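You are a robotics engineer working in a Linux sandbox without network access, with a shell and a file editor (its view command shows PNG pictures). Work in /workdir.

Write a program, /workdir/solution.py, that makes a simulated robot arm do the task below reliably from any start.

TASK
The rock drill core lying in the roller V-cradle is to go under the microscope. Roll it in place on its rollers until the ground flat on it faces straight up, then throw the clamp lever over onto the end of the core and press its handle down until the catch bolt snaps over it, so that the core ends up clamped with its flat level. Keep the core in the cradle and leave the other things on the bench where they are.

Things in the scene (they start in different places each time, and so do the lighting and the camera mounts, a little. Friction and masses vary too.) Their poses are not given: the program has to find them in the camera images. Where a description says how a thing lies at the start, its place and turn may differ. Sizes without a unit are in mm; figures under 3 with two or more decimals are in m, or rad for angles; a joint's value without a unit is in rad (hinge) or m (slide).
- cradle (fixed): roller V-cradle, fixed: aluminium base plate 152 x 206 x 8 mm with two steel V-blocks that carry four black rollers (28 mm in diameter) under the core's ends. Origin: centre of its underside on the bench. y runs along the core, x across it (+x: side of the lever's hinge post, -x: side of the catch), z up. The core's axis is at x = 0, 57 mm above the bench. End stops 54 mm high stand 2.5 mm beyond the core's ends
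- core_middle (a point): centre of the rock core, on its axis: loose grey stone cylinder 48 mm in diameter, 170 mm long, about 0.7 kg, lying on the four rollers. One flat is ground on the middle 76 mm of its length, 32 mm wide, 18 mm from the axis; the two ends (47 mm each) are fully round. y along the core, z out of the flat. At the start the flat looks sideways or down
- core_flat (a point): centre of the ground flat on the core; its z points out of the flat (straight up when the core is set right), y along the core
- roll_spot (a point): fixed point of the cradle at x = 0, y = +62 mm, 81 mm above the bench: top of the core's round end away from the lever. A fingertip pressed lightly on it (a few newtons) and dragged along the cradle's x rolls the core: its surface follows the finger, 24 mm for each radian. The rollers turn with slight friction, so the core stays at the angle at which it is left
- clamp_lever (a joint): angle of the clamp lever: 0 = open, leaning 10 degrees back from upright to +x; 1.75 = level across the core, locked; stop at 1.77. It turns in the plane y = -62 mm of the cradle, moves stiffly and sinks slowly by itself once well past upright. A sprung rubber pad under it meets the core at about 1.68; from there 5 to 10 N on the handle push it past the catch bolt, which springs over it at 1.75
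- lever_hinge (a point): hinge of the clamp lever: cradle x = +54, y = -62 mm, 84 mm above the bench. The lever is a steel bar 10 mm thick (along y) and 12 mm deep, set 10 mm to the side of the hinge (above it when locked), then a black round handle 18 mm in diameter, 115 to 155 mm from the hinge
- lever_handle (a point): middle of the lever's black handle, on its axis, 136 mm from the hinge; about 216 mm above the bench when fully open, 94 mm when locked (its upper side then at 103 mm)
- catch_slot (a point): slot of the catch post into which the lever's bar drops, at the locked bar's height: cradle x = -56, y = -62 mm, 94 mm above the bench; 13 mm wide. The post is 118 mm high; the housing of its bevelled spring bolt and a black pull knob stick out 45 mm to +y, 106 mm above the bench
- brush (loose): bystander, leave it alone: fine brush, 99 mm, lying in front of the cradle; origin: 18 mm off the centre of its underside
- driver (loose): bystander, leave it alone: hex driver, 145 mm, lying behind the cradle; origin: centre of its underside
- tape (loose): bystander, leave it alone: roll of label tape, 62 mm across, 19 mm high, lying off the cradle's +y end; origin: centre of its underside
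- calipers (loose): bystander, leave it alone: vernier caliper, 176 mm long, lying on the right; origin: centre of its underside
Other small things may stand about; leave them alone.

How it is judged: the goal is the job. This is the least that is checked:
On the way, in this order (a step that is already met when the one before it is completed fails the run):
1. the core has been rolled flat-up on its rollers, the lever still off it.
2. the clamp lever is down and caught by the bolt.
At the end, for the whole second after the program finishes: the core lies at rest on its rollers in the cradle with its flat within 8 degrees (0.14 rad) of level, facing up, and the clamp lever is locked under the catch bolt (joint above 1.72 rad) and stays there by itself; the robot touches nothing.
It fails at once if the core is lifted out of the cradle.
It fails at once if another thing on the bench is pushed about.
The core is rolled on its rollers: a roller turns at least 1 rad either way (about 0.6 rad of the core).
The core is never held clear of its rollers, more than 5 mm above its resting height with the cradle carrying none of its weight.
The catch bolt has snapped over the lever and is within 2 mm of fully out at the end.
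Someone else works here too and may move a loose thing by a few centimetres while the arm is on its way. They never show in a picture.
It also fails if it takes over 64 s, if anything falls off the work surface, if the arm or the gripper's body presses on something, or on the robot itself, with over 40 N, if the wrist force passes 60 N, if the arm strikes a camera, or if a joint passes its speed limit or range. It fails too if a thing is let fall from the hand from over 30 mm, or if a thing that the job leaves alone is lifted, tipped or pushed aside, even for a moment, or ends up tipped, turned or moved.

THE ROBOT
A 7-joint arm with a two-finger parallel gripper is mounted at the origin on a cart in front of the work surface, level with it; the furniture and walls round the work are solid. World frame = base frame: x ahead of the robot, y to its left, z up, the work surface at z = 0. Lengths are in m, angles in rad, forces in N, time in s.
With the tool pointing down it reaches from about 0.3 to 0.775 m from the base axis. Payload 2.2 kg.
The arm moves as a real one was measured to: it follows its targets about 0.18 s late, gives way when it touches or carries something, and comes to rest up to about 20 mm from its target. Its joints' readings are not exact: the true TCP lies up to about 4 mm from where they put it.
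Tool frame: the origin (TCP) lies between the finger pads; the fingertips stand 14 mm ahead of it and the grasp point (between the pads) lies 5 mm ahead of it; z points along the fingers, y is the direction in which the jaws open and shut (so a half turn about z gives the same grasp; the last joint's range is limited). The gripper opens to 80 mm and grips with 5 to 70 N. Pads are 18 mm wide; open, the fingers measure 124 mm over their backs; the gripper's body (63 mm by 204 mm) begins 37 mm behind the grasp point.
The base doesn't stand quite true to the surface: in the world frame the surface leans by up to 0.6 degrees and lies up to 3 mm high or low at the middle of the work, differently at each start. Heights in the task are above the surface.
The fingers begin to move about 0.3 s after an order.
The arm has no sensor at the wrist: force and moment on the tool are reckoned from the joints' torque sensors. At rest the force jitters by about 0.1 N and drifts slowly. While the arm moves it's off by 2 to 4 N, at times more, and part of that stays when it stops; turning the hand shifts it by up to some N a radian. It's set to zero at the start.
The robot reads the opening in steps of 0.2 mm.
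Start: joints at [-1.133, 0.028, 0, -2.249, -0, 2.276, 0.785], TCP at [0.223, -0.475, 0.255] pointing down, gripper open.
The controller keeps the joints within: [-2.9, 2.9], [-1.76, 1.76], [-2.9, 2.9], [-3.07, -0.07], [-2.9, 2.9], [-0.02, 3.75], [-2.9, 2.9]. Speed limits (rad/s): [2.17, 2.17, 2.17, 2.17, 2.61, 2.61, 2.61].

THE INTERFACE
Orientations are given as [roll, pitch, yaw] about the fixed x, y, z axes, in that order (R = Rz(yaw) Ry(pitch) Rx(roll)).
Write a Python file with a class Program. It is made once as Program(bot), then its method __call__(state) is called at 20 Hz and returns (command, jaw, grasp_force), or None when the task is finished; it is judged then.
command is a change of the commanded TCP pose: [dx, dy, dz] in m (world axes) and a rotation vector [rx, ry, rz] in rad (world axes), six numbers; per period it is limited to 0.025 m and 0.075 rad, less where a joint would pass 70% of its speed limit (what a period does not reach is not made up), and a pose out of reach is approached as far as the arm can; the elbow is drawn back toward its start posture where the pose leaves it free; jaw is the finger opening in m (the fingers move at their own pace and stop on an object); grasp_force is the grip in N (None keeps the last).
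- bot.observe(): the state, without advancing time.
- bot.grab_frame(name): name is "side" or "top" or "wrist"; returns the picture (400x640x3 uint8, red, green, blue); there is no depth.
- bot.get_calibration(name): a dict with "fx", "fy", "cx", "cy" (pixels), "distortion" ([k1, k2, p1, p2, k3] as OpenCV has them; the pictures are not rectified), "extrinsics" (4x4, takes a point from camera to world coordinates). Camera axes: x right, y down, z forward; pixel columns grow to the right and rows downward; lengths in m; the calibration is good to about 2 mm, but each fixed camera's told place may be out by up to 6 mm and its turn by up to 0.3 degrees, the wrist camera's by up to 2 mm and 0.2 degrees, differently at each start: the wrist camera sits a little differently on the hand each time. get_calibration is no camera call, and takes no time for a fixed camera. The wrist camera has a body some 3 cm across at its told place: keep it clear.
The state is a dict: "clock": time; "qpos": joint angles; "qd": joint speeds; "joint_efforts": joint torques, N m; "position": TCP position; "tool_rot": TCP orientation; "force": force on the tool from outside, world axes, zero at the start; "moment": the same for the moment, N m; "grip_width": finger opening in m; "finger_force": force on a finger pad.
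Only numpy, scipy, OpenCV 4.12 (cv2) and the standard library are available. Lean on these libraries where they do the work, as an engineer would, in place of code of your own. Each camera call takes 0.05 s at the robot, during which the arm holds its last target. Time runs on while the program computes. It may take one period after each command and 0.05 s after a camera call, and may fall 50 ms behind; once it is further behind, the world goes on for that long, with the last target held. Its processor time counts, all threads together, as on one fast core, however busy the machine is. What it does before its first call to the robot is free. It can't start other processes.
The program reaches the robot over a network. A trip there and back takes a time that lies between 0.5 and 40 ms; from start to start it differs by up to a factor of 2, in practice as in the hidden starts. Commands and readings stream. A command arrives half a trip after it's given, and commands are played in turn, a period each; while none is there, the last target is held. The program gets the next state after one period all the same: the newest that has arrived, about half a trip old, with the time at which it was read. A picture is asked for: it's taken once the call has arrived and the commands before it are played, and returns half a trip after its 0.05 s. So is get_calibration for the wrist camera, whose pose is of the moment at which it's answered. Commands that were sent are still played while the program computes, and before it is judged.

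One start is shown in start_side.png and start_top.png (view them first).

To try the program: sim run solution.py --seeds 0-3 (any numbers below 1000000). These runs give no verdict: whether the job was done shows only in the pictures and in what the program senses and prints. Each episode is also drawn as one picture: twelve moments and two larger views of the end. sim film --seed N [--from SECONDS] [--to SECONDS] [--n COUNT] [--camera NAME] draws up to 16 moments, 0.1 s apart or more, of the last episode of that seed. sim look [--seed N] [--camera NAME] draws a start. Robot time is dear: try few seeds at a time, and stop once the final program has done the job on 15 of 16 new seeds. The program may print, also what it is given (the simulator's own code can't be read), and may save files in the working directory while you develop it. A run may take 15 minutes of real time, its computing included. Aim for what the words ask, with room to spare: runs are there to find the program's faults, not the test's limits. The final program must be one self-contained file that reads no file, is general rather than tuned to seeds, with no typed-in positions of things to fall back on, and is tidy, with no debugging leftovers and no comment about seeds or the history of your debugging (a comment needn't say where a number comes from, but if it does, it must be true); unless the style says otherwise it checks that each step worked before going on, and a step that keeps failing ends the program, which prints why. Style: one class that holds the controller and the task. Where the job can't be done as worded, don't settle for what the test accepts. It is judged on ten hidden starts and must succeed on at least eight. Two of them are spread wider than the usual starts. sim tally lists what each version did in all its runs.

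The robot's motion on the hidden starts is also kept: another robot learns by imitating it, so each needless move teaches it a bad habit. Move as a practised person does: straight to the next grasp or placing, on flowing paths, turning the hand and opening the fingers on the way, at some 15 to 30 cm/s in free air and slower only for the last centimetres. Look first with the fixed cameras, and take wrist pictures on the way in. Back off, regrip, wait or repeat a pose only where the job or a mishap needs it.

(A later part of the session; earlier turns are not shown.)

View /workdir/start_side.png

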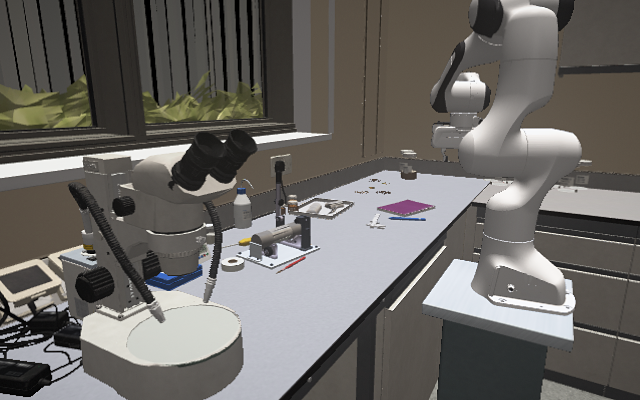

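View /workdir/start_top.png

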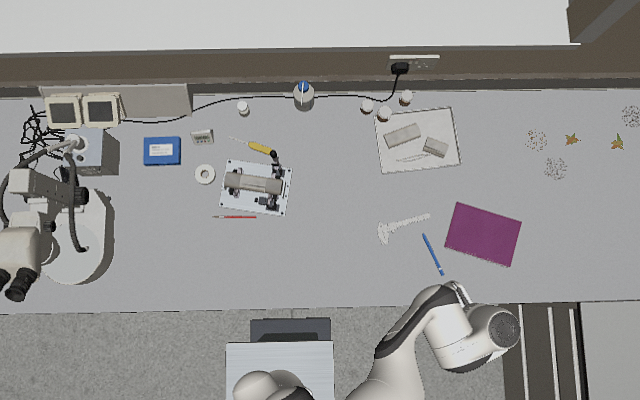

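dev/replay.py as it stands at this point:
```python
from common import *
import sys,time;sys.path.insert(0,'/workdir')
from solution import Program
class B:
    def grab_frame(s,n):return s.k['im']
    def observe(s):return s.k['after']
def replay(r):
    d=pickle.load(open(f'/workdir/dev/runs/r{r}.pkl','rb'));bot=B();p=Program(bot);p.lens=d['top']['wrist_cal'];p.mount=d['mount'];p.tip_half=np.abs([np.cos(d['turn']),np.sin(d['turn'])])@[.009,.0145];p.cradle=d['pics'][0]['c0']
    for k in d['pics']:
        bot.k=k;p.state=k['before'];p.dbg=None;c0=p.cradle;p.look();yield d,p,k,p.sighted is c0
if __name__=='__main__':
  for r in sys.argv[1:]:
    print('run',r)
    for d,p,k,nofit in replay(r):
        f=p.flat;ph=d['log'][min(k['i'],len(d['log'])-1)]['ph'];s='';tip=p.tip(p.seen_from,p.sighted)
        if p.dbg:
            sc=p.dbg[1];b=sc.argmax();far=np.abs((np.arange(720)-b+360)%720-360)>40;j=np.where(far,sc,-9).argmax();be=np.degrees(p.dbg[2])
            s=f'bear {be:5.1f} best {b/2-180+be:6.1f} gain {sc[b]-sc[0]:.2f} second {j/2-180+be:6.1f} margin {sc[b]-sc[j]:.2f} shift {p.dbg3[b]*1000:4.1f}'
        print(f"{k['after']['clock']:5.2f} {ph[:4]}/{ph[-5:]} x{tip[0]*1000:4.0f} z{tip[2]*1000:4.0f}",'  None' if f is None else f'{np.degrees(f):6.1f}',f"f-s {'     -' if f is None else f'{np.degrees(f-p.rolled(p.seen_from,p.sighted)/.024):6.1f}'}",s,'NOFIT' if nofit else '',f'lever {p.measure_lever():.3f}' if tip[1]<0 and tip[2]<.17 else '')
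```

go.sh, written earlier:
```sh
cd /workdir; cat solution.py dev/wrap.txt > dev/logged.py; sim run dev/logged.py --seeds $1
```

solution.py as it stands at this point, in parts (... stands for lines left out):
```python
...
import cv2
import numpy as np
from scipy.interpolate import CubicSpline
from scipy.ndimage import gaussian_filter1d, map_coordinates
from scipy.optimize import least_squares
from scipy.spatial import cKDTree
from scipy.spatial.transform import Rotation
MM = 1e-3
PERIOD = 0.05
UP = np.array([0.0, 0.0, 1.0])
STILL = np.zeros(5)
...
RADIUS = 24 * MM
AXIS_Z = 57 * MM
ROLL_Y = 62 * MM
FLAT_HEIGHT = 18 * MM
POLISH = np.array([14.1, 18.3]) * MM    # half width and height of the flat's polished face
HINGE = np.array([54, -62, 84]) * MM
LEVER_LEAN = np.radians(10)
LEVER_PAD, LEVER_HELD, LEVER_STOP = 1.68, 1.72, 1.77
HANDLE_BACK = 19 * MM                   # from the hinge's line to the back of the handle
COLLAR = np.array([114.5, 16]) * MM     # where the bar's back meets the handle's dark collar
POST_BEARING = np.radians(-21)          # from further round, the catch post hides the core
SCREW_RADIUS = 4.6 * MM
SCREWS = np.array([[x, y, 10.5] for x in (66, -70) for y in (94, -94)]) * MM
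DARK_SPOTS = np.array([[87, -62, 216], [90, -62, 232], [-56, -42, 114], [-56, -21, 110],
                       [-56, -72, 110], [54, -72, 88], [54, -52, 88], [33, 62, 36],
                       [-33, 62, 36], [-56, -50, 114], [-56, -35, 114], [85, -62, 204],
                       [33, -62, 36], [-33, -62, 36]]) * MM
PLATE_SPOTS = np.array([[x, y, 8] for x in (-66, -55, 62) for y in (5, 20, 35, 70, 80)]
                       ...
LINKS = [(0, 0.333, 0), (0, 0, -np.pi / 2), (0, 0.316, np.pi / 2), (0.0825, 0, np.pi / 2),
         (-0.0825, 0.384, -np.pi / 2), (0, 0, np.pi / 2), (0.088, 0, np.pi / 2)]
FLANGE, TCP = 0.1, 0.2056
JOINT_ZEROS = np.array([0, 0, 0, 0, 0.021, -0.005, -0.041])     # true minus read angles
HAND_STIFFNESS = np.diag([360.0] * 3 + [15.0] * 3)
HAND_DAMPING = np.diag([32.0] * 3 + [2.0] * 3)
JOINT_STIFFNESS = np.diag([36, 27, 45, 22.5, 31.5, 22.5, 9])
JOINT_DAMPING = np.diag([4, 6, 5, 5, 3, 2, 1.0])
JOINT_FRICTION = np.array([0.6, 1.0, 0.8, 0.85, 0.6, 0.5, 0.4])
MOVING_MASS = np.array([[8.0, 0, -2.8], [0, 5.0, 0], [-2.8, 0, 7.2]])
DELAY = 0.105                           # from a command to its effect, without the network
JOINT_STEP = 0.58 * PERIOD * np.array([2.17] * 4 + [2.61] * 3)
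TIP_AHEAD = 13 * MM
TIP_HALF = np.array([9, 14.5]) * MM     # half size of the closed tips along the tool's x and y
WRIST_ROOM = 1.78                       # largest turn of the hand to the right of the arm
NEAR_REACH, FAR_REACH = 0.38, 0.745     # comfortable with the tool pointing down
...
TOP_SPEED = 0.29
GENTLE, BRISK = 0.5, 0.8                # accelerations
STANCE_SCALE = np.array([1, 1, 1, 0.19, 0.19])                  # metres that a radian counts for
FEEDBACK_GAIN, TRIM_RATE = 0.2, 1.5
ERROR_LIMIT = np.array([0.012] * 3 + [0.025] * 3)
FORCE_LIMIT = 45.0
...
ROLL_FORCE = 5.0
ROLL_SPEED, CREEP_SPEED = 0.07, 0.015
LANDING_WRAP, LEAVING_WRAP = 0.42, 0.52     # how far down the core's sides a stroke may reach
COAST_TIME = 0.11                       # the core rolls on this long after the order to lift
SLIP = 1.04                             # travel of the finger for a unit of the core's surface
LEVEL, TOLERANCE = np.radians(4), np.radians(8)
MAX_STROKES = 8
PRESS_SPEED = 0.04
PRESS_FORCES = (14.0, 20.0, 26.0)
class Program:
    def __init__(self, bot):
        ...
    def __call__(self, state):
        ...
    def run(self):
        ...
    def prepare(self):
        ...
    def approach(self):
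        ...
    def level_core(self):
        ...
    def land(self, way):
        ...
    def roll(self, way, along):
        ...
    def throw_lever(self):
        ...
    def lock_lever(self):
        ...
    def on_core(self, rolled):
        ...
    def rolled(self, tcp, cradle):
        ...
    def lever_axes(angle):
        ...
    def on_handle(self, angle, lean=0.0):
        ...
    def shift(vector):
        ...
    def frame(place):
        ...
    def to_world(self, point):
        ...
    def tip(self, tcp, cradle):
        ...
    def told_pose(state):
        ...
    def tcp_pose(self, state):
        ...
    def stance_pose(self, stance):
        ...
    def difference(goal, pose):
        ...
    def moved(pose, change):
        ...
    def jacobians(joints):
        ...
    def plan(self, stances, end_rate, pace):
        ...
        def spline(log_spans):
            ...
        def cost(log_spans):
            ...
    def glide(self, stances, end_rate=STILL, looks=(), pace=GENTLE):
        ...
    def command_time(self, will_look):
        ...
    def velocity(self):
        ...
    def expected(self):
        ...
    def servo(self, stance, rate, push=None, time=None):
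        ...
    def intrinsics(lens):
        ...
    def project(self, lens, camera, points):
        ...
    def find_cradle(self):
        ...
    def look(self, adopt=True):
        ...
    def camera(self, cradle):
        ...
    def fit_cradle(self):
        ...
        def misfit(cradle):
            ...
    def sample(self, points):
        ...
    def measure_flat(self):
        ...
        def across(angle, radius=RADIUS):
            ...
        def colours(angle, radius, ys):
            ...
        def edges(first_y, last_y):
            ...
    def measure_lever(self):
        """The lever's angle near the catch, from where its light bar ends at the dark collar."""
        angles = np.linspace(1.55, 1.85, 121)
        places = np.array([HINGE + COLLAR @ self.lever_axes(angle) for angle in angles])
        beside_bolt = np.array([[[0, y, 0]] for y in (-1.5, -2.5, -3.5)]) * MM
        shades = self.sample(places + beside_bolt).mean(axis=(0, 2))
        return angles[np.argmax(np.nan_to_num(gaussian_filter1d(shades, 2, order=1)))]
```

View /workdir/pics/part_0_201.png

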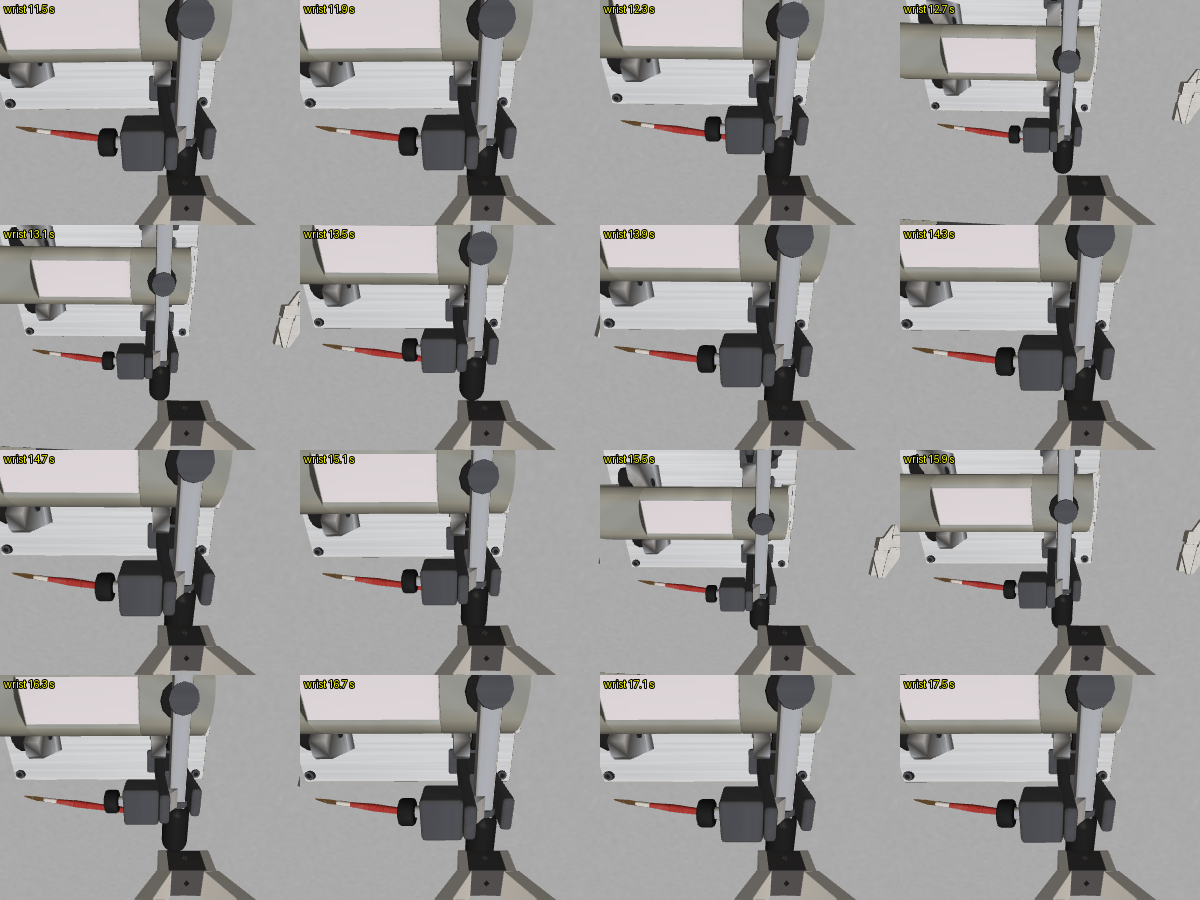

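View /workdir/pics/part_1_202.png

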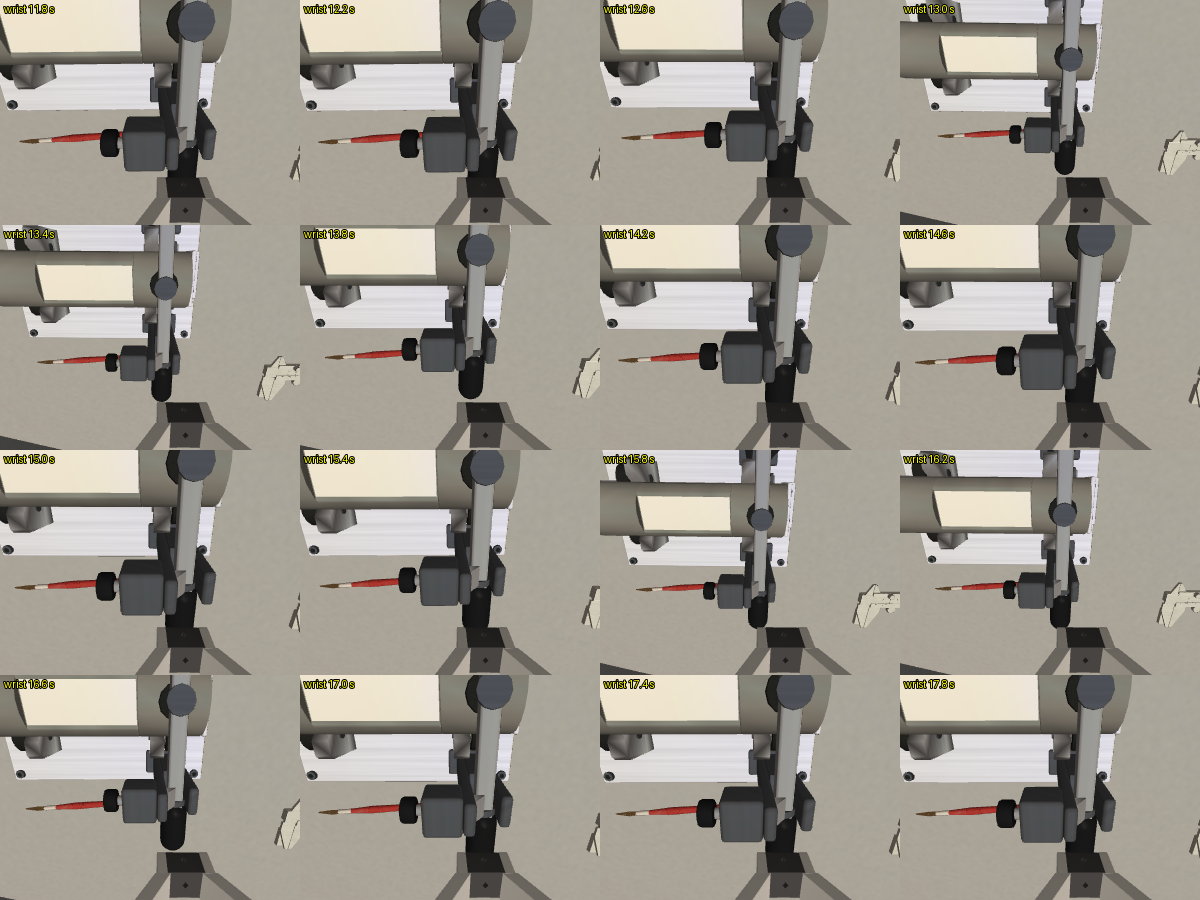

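```bash
cd /workdir && sh dev/go.sh 201 && cd dev && cat > lev.py <<'E'
from replay import *
import solution as S
tiles=[]
for r in sys.argv[1:]:
    for d,p,k,nf in replay(r):
        tip=p.tip(p.seen_from,p.sighted)
        if not(tip[1]<0 and tip[2]<.17): continue
        cam=p.camera(p.sighted)
        print(r,k['after']['clock'],'nofit' if nf else '',round(p.measure_lever(),3),np.round(cam[:3,3]*1000),np.round((p.sighted-d['pics'][3]['cradle'])*1000,1))
        c=p.project(p.lens,cam,np.array([[-.065,-.062,.1]]))[0]
        x0,y0=int(c[0])-40,int(c[1])-55
        im=cv2.resize(k['im'][y0:y0+120,x0:x0+80],None,fx=4,fy=4,interpolation=cv2.INTER_NEAREST)[...,::-1].copy()
        for a,col in ((1.66,(0,0,255)),(1.72,(0,255,255)),(1.75,(0,255,0))):
            for y in (-1.5,-3.5):
                q=p.project(p.lens,cam,np.array([S.HINGE+S.COLLAR@p.lever_axes(a)+[0,y*1e-3,0]]))[0]
                cv2.circle(im,(int((q[0]-x0+.5)*4),int((q[1]-y0+.5)*4)),2,col,-1)
        cv2.putText(im,f'{r} {p.measure_lever():.3f}',(2,14),0,.5,(0,0,255))
        tiles.append(im)
while len(tiles)%5: tiles.append(tiles[0]*0)
cv2.imwrite('a.png',np.vstack([np.hstack(tiles[i:i+5]) for i in range(0,len(tiles),5)]))
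E
python3 lev.py 3 4 5 6 7 8 9 10
```

```text
seed 201: ran (19.86 s)
  peaks (forces smoothed over 0.04 s; joint_speed as a share of its limit): {'wrist_N': 26.7, 'joint_speed': 0.5}
  printed:
    Flat at -1.3 deg after 2 stroke(s).
    Lever locked at 1.75 rad with the flat at -1.7 deg.
    saved 10
seed 201 drawn, picture: /workdir/pics/film_17_201.png
1 run
3 11.9417  1.748 [ 15. -53. 250.] [ 0.4 -1.1 -0.2 -0.2]
4 12.9333  1.765 [ 18. -53. 250.] [-0.   2.2  0.   4.1]
5 10.0333  1.688 [ 17. -56. 246.] [ 0.2 -0.2 -0.8  2.3]
5 12.4833  1.758 [ 19. -55. 247.] [ 0.2 -0.2 -0.9  3. ]
6 12.7333  1.753 [ 14. -51. 247.] [ 1.  -4.3 -0.5 -1.3]
7 11.1333  1.77 [ 14. -52. 248.] [ 0.5 -3.3 -0.1  4.1]
8 13.0  1.74 [ 16. -52. 249.] [-0.3 -3.1 -0.5 -5.5]
9 13.525  1.763 [ 13. -54. 248.] [ 1.5 -1.  -0.8  2.8]
10 12.85  1.648 [ 25. -51. 246.] [ 1.4 -2.2 -1.   2. ]
10 15.6  1.655 [ 31. -54. 246.] [ 1.3 -2.1 -1.1  2.1]
10 18.5583  1.748 [ 31. -54. 247.] [ 1.3 -2.2 -0.9  1.9]
```

View /workdir/dev/a.png

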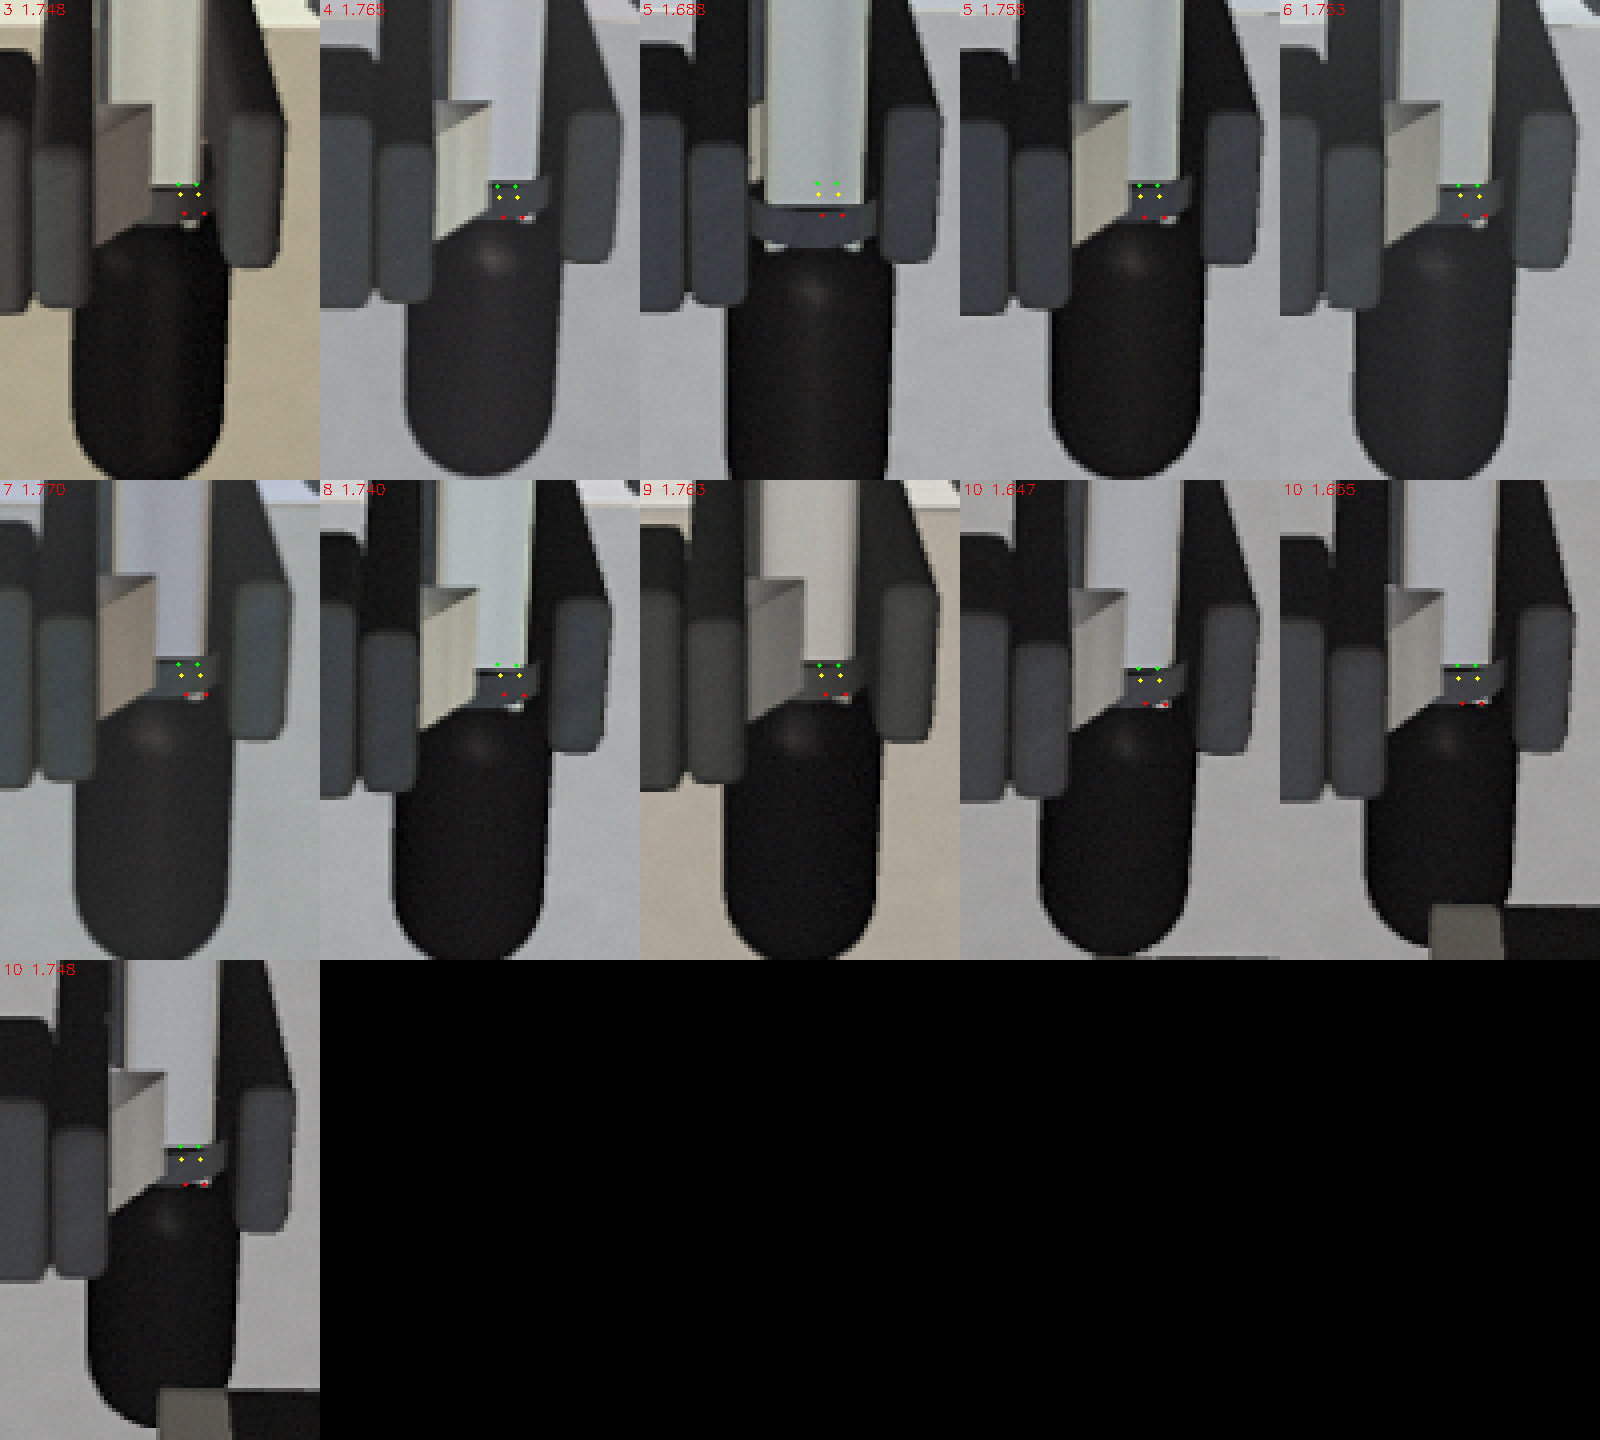

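```bash
cd /workdir && python3 - <<'E'
s=open('solution.py').read()
old='''        shades = self.sample(places + beside_bolt).mean(axis=(0, 2))
        return angles[np.argmax(np.nan_to_num(gaussian_filter1d(shades, 2, order=1)))]
'''
new='''        shades = np.nan_to_num(np.exp(self.sample(places + beside_bolt))).mean(axis=(0, 2))
        return angles[np.argmin(np.cumsum(shades - (shades.min() + shades.max()) / 2))]
'''
assert old in s
open('solution.py','w').write(s.replace(old,new))
E
cd dev; python3 lev.py 3 4 5 6 7 8 9 10; python3 replay.py 10
```

```text
3 11.9417  1.748 [ 15. -53. 250.] [ 0.4 -1.1 -0.2 -0.2]
4 12.9333  1.765 [ 18. -53. 250.] [-0.   2.2  0.   4.1]
5 10.0333  1.69 [ 17. -56. 246.] [ 0.2 -0.2 -0.8  2.3]
5 12.4833  1.758 [ 19. -55. 247.] [ 0.2 -0.2 -0.9  3. ]
6 12.7333  1.75 [ 14. -51. 247.] [ 1.  -4.3 -0.5 -1.3]
7 11.1333  1.768 [ 14. -52. 248.] [ 0.5 -3.3 -0.1  4.1]
8 13.0  1.738 [ 16. -52. 249.] [-0.3 -3.1 -0.5 -5.5]
9 13.525  1.763 [ 13. -54. 248.] [ 1.5 -1.  -0.8  2.8]
10 12.85  1.748 [ 25. -51. 246.] [ 1.4 -2.2 -1.   2. ]
10 15.6  1.748 [ 31. -54. 246.] [ 1.3 -2.1 -1.1  2.1]
10 18.5583  1.748 [ 31. -54. 247.] [ 1.3 -2.2 -0.9  1.9]
run 10
 1.81 appr/glide x-169 z 226   None f-s      -   
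 2.27 appr/glide x -89 z 191   None f-s      -   
 2.82 leve/glide x -19 z 144   None f-s      -   
 3.88 leve//roll x  28 z  77   None f-s      -   
 4.33 leve//roll x   5 z  82   None f-s      -   
 4.78 leve/glide x -27 z  77   62.3 f-s  127.5   
 4.98 leve/glide x -30 z  75   51.9 f-s  128.2   
 6.14 leve//roll x  12 z  82   57.2 f-s   29.5   
 6.69 leve//roll x  -5 z  81   18.9 f-s   30.2   
 7.30 thro/glide x -14 z  85   -1.3 f-s   31.5   
12.85 lock/glide x -59 z 154   -1.3 f-s   97.4   lever 1.748
15.60 lock/glide x -54 z 154   -1.7 f-s   97.1   lever 1.748
18.56 / x -54 z 155   -1.7 f-s   97.1   lever 1.748
```

```bash
cd /workdir && sim run solution.py --seeds 300-303
```

```text
seed 300: ran (12.43 s)
  peaks (forces smoothed over 0.04 s; joint_speed as a share of its limit): {'wrist_N': 13.37, 'joint_speed': 0.53}
  printed:
    Flat at 2.0 deg after 1 stroke(s).
    Lever locked at 1.75 rad with the flat at 2.6 deg.
seed 301: ran (14.33 s)
  peaks (forces smoothed over 0.04 s; joint_speed as a share of its limit): {'wrist_N': 15.11, 'joint_speed': 0.49}
  printed:
    Flat at -1.6 deg after 2 stroke(s).
    Lever locked at 1.77 rad with the flat at -1.8 deg.
seed 302: ran (12.18 s)
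  peaks (forces smoothed over 0.04 s; joint_speed as a share of its limit): {'wrist_N': 14.19, 'joint_speed': 0.46}
  printed:
    Flat at 0.9 deg after 1 stroke(s).
    Lever locked at 1.75 rad with the flat at 0.9 deg.
seed 303: ran (13.82 s)
  peaks (forces smoothed over 0.04 s; joint_speed as a share of its limit): {'wrist_N': 18.93, 'joint_speed': 0.49}
  printed:
    Flat at -0.5 deg after 2 stroke(s).
    Lever locked at 1.76 rad with the flat at -1.1 deg.
seed 300 drawn, picture: /workdir/pics/film_21_300.png
seed 301 drawn, picture: /workdir/pics/film_21_301.png
seed 302 drawn, picture: /workdir/pics/film_21_302.png
seed 303 drawn, picture: /workdir/pics/film_21_303.png
4 run
```

```bash
cd /workdir && sim run solution.py --seeds 304-307; cat > dev/ends.py <<'E'
import cv2,glob,sys,numpy as np
t=[]
for s in sys.argv[1:]:
    f=sorted(glob.glob(f'/workdir/pics/film_*_{s}.png'),key=lambda n:int(n.split('_')[1]))[-1]
    im=cv2.imread(f)[675:]
    im=np.hstack([im[:380,:450],im[100:,750:1050][:350].repeat(1,0) if False else cv2.resize(im[120:340,780:1020],(350,380))])
    cv2.putText(im,s,(5,370),0,.8,(0,0,255),2);t.append(im)
cv2.imwrite('/workdir/dev/a.png',np.vstack([np.hstack(t[i:i+2]) for i in range(0,len(t),2)]))
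E
python3 dev/ends.py 300 301 302 303 304 305 306 307
```

```text
seed 304: ran (11.57 s)
  peaks (forces smoothed over 0.04 s; joint_speed as a share of its limit): {'wrist_N': 14.78, 'joint_speed': 0.47}
  printed:
    Flat at 0.9 deg after 1 stroke(s).
    Lever locked at 1.76 rad with the flat at -0.3 deg.
seed 305: ran (12.34 s)
  peaks (forces smoothed over 0.04 s; joint_speed as a share of its limit): {'wrist_N': 16.05, 'joint_speed': 0.51}
  printed:
    Flat at 0.7 deg after 1 stroke(s).
    Lever locked at 1.76 rad with the flat at 0.1 deg.
seed 306: ran (12.42 s)
  peaks (forces smoothed over 0.04 s; joint_speed as a share of its limit): {'wrist_N': 17.62, 'joint_speed': 0.52}
  printed:
    Flat at 0.1 deg after 1 stroke(s).
    Lever locked at 1.76 rad with the flat at -0.6 deg.
seed 307: ran (12.04 s)
  peaks (forces smoothed over 0.04 s; joint_speed as a share of its limit): {'wrist_N': 16.05, 'joint_speed': 0.55}
  printed:
    Flat at -1.0 deg after 1 stroke(s).
    Lever locked at 1.77 rad with the flat at -1.1 deg.
seed 304 drawn, picture: /workdir/pics/film_25_304.png
seed 305 drawn, picture: /workdir/pics/film_25_305.png
seed 306 drawn, picture: /workdir/pics/film_25_306.png
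seed 307 drawn, picture: /workdir/pics/film_25_307.png
4 run
```

View /workdir/dev/a.png

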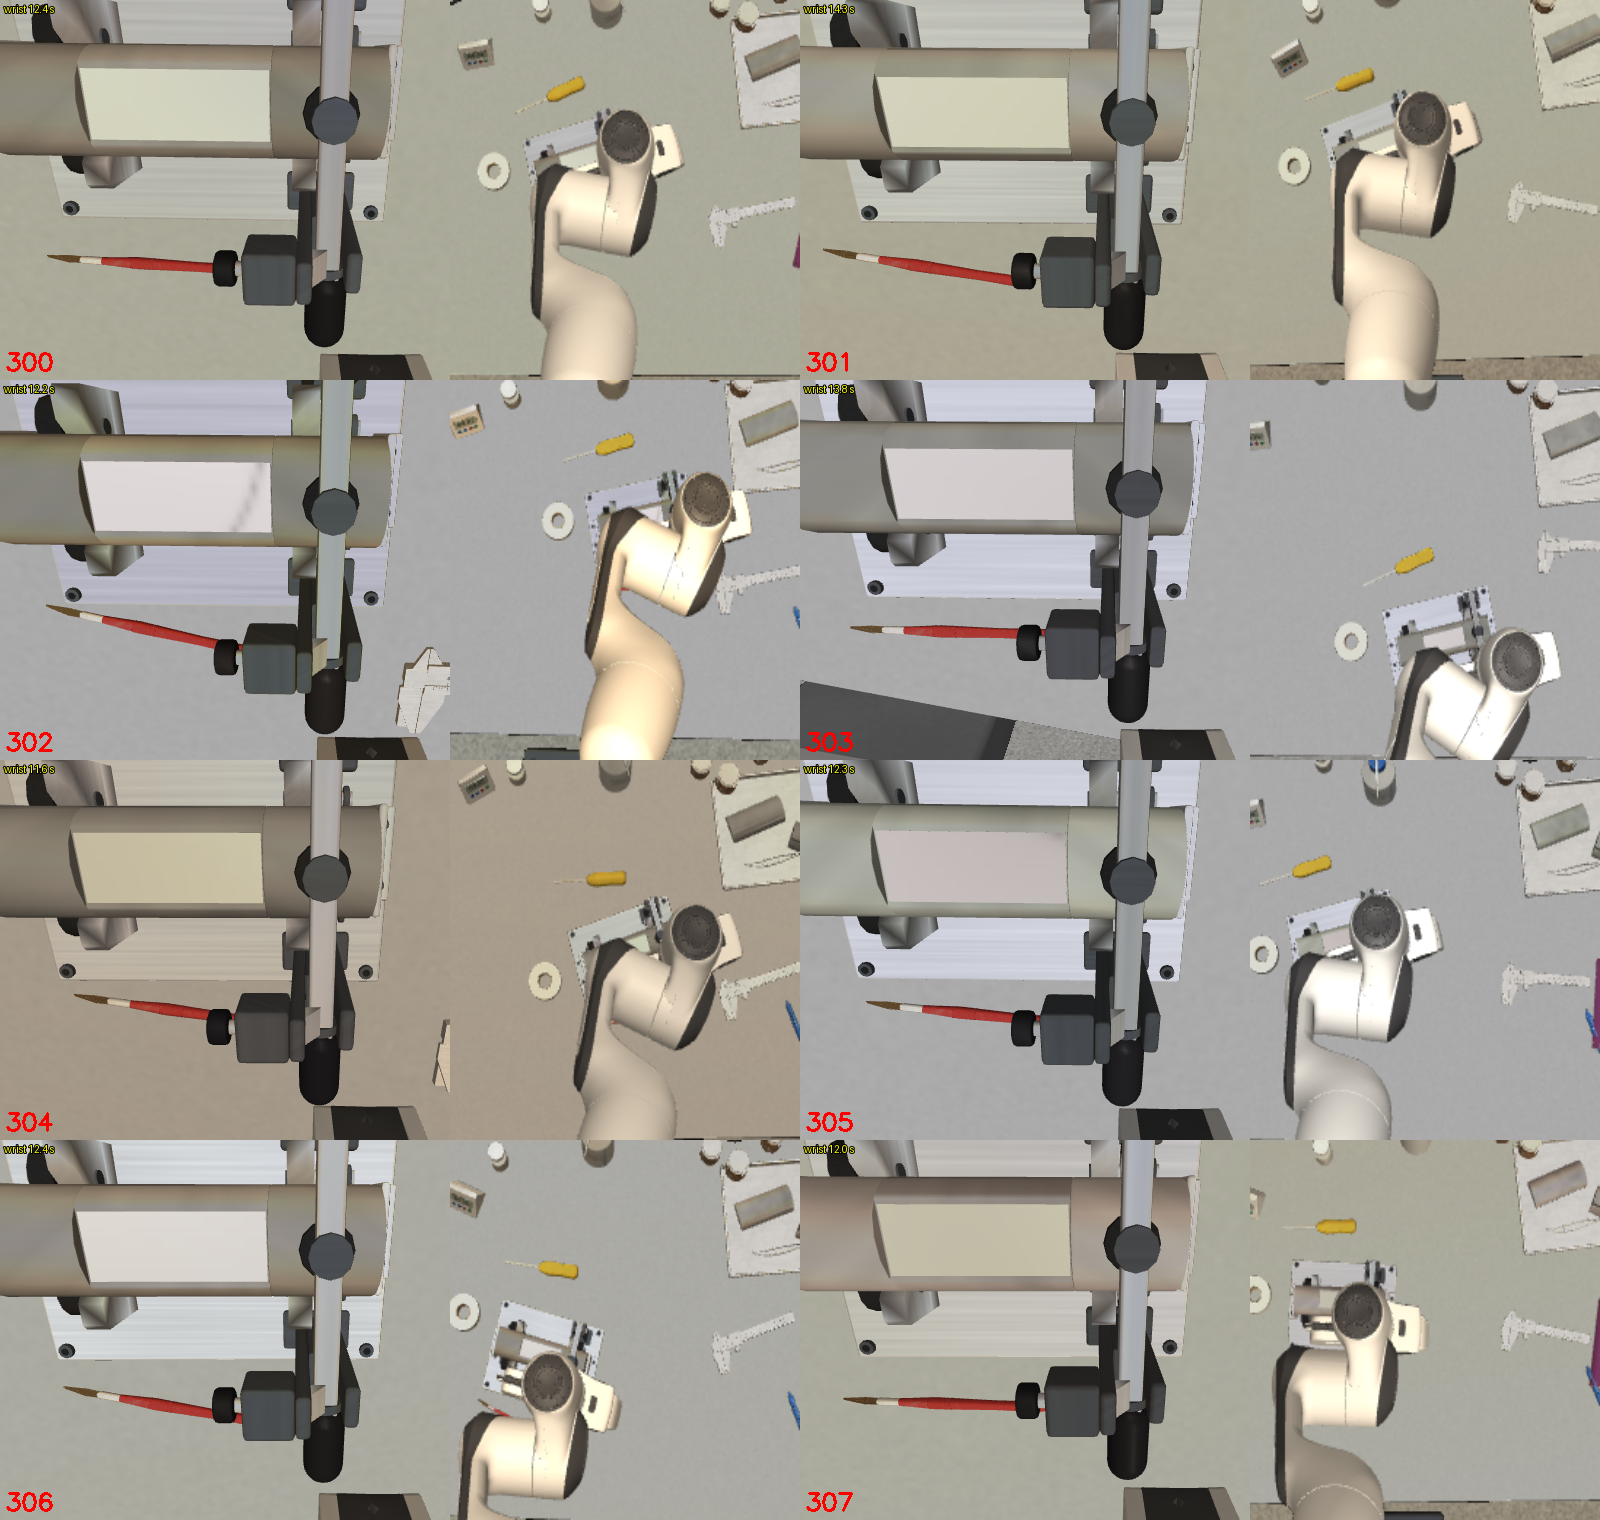

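```bash
cd /workdir && sim run solution.py --seeds 308-311
```

```text
seed 308: ran (11.63 s)
  peaks (forces smoothed over 0.04 s; joint_speed as a share of its limit): {'wrist_N': 14.67, 'joint_speed': 0.5}
  printed:
    Flat at 1.2 deg after 1 stroke(s).
    Lever locked at 1.74 rad with the flat at 0.8 deg.
seed 309: ran (12.14 s)
  peaks (forces smoothed over 0.04 s; joint_speed as a share of its limit): {'wrist_N': 14.92, 'joint_speed': 0.54}
  printed:
    Flat at -0.9 deg after 1 stroke(s).
    Lever locked at 1.77 rad with the flat at -0.7 deg.
seed 310: ran (15.0 s)
  peaks (forces smoothed over 0.04 s; joint_speed as a share of its limit): {'wrist_N': 15.48, 'joint_speed': 0.51}
  printed:
    Flat at -1.8 deg after 3 stroke(s).
    Lever locked at 1.76 rad with the flat at -0.9 deg.
seed 311: ran (14.59 s)
  peaks (forces smoothed over 0.04 s; joint_speed as a share of its limit): {'wrist_N': 15.23, 'joint_speed': 0.5}
  printed:
    Flat at 0.3 deg after 3 stroke(s).
    Lever locked at 1.75 rad with the flat at 0.2 deg.
seed 308 drawn, picture: /workdir/pics/film_29_308.png
seed 309 drawn, picture: /workdir/pics/film_29_309.png
seed 310 drawn, picture: /workdir/pics/film_29_310.png
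seed 311 drawn, picture: /workdir/pics/film_29_311.png
4 run
```

```bash
cd /workdir && sim run solution.py --seeds 312-315; python3 dev/ends.py 308 309 310 311 312 313 314 315
```

```text
seed 312: ran (12.4 s)
  peaks (forces smoothed over 0.04 s; joint_speed as a share of its limit): {'wrist_N': 16.22, 'joint_speed': 0.53}
  printed:
    Flat at -1.1 deg after 1 stroke(s).
    Lever locked at 1.76 rad with the flat at -0.6 deg.
seed 313: ran (12.23 s)
  peaks (forces smoothed over 0.04 s; joint_speed as a share of its limit): {'wrist_N': 17.57, 'joint_speed': 0.53}
  printed:
    Flat at -2.6 deg after 1 stroke(s).
    Lever locked at 1.74 rad with the flat at -1.3 deg.
seed 314: ran (11.93 s)
  peaks (forces smoothed over 0.04 s; joint_speed as a share of its limit): {'wrist_N': 13.01, 'joint_speed': 0.48}
  printed:
    Flat at -0.5 deg after 1 stroke(s).
    Lever locked at 1.75 rad with the flat at -0.4 deg.
seed 315: ran (12.38 s)
  peaks (forces smoothed over 0.04 s; joint_speed as a share of its limit): {'wrist_N': 15.53, 'joint_speed': 0.54}
  printed:
    Flat at 1.2 deg after 1 stroke(s).
    Lever locked at 1.76 rad with the flat at 2.1 deg.
seed 312 drawn, picture: /workdir/pics/film_33_312.png
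seed 313 drawn, picture: /workdir/pics/film_33_313.png
seed 314 drawn, picture: /workdir/pics/film_33_314.png
seed 315 drawn, picture: /workdir/pics/film_33_315.png
4 run
```

View /workdir/dev/a.png

```bash
cd /workdir && sim tally; python3 -m pyflakes solution.py 2>&1 | head; grep -n -i "seed\|debug\|open(" solution.py; sim film --seed 310 --from 2.8 --to 9.0 --n 16 --camera wrist
```

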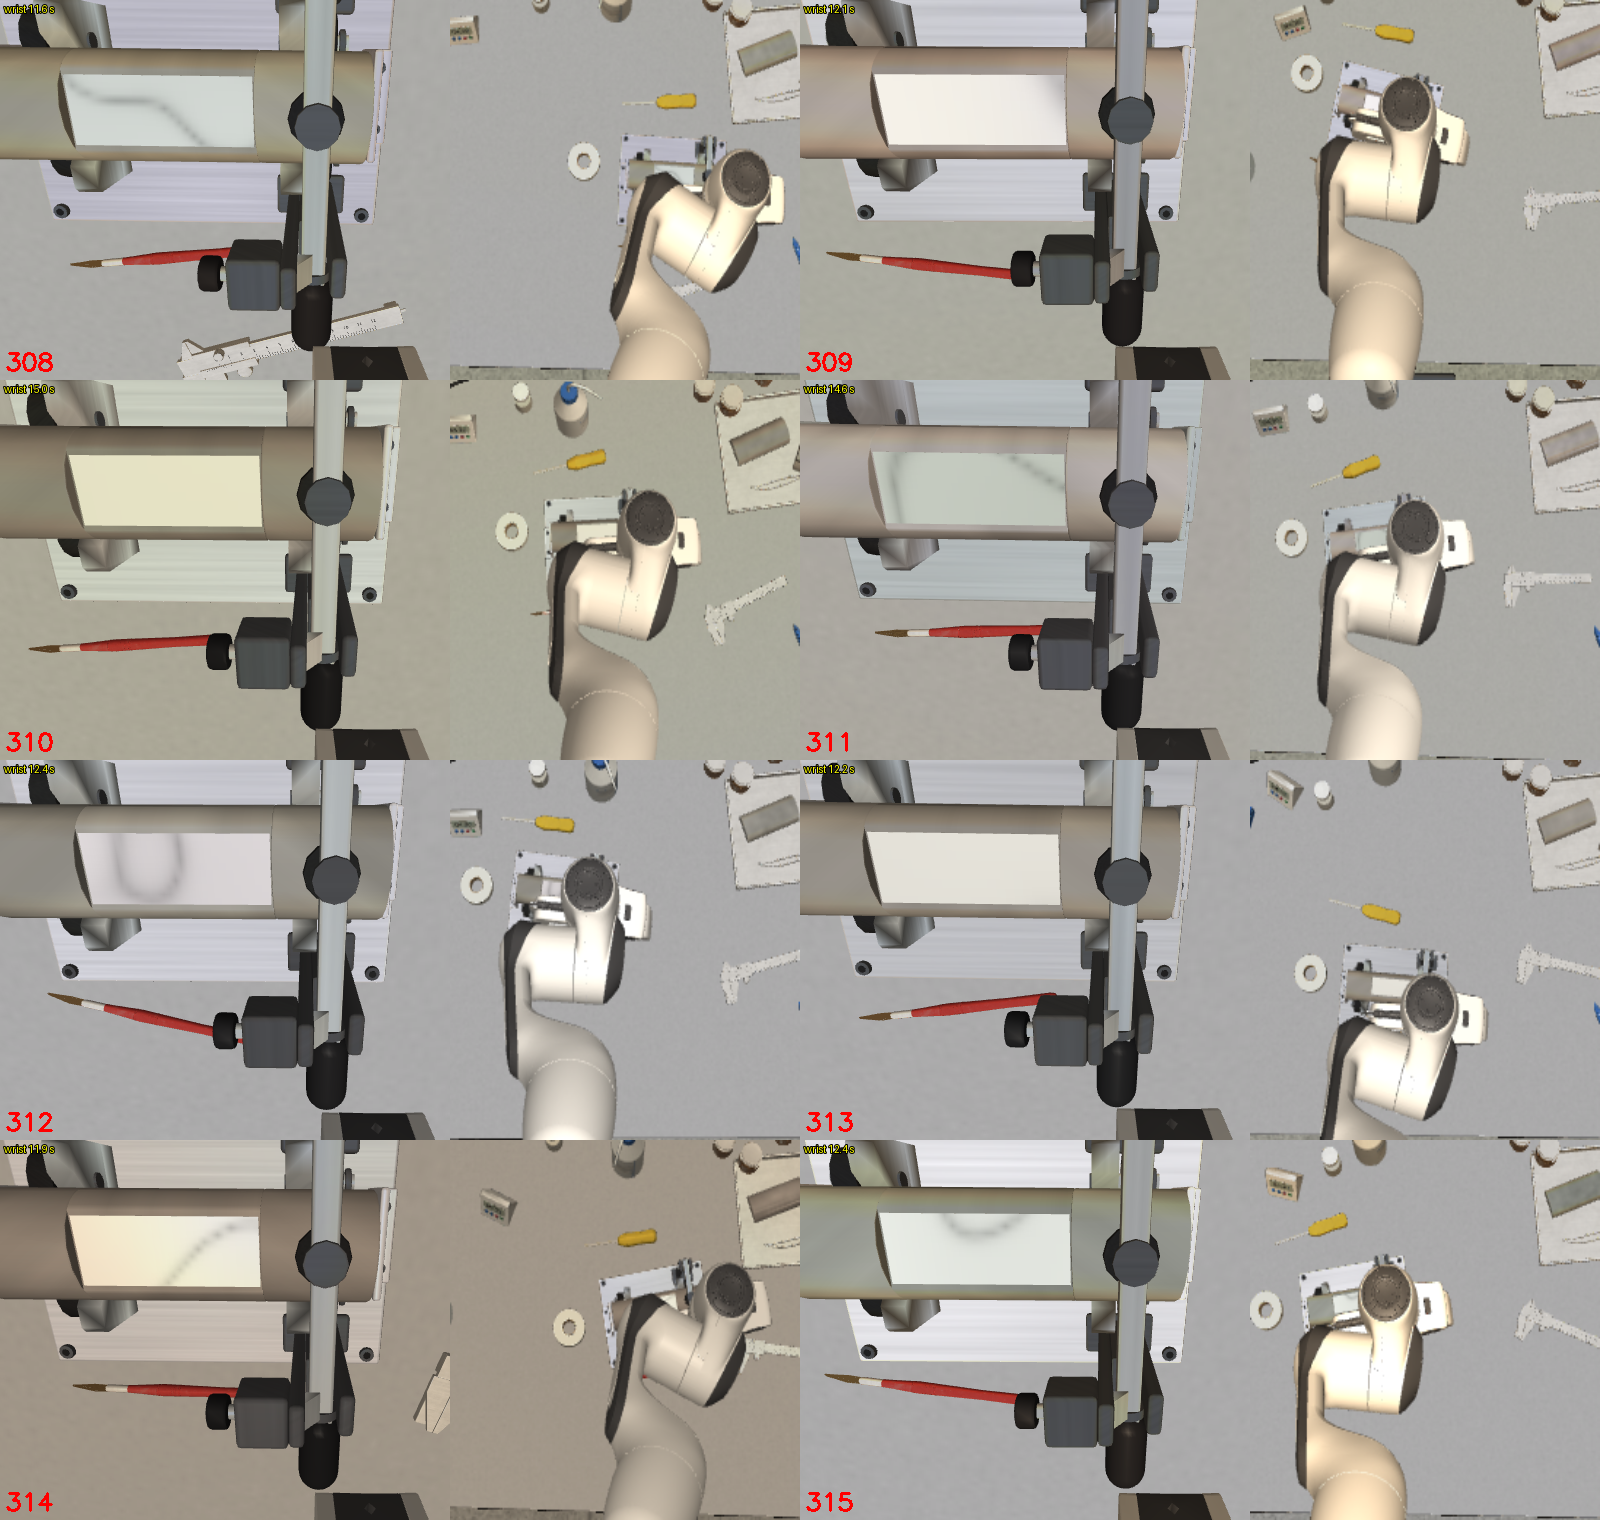

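```text
version 1, dev/p0.py: 1 runs, on seeds 0; peak wrist force 0 N, highest fall 0 mm, largest shift of a thing to be left alone 0 mm
version 2, dev/p1.py: 1 runs, on seeds 0; peak wrist force 2 N, highest fall 0 mm, largest shift of a thing to be left alone 0 mm
version 3, dev/logged.py: 1 runs, on seeds 3; peak wrist force 6 N, highest fall 0 mm, largest shift of a thing to be left alone 0 mm
version 4, dev/logged.py: 2 runs, on seeds 4-5; peak wrist force 30 N, highest fall 0 mm, largest shift of a thing to be left alone 0 mm
version 5, dev/logged.py: 2 runs, on seeds 15,23; peak wrist force 14 N, highest fall 0 mm, largest shift of a thing to be left alone 0 mm
version 6, dev/logged.py: 1 runs, on seeds 7; peak wrist force 15 N, highest fall 0 mm, largest shift of a thing to be left alone 0 mm
version 7, dev/logged.py: 4 runs, on seeds 100-103; peak wrist force 19 N, highest fall 0 mm, largest shift of a thing to be left alone 0 mm
version 8, solution.py: 4 runs, on seeds 200-203; peak wrist force 27 N, highest fall 0 mm, largest shift of a thing to be left alone 0 mm
version 9, dev/logged.py: 1 runs, on seeds 201; peak wrist force 27 N, highest fall 0 mm, largest shift of a thing to be left alone 0 mm
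version 10, solution.py as it stands: 16 runs, on seeds 300-315; peak wrist force 19 N, highest fall 0 mm, largest shift of a thing to be left alone 0 mm
picture: /workdir/pics/part_2_310.png
```

View /workdir/pics/part_2_310.png

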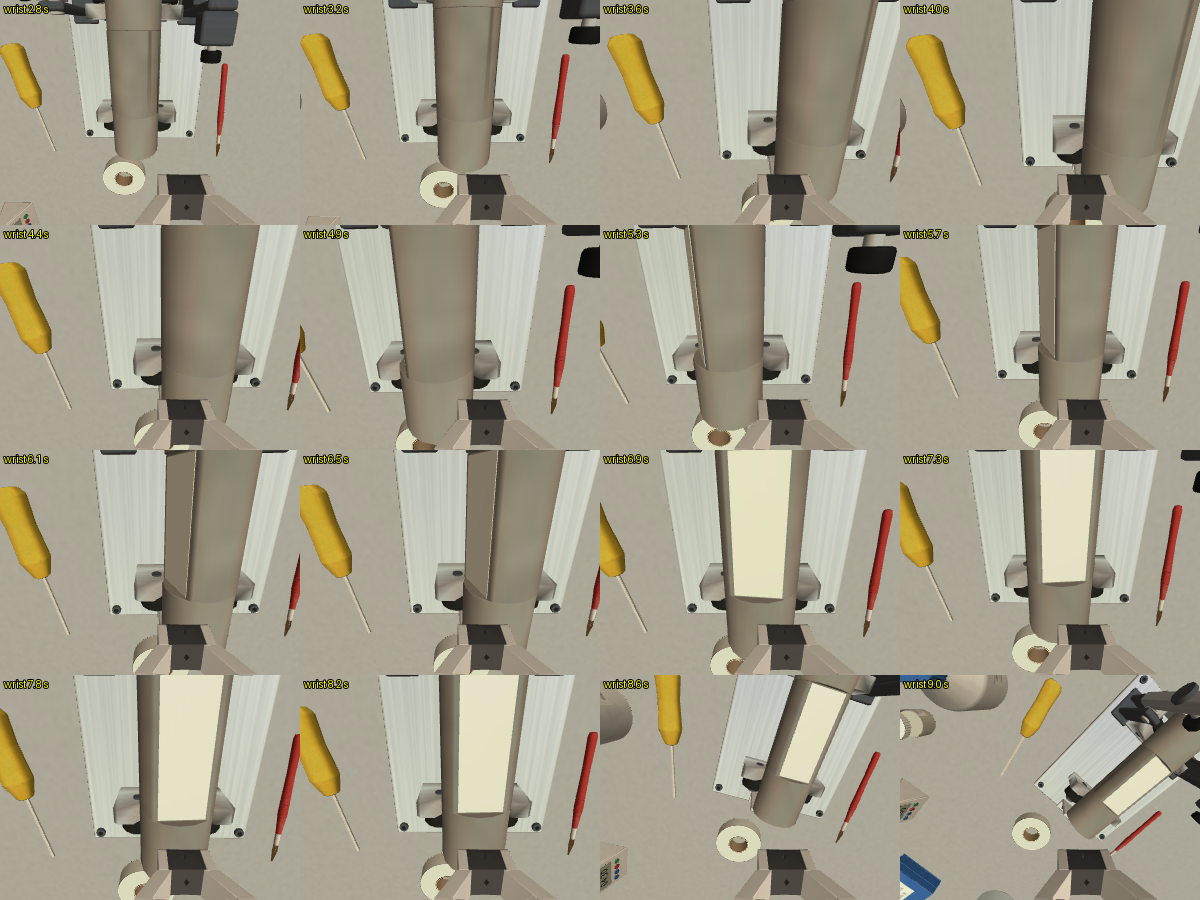

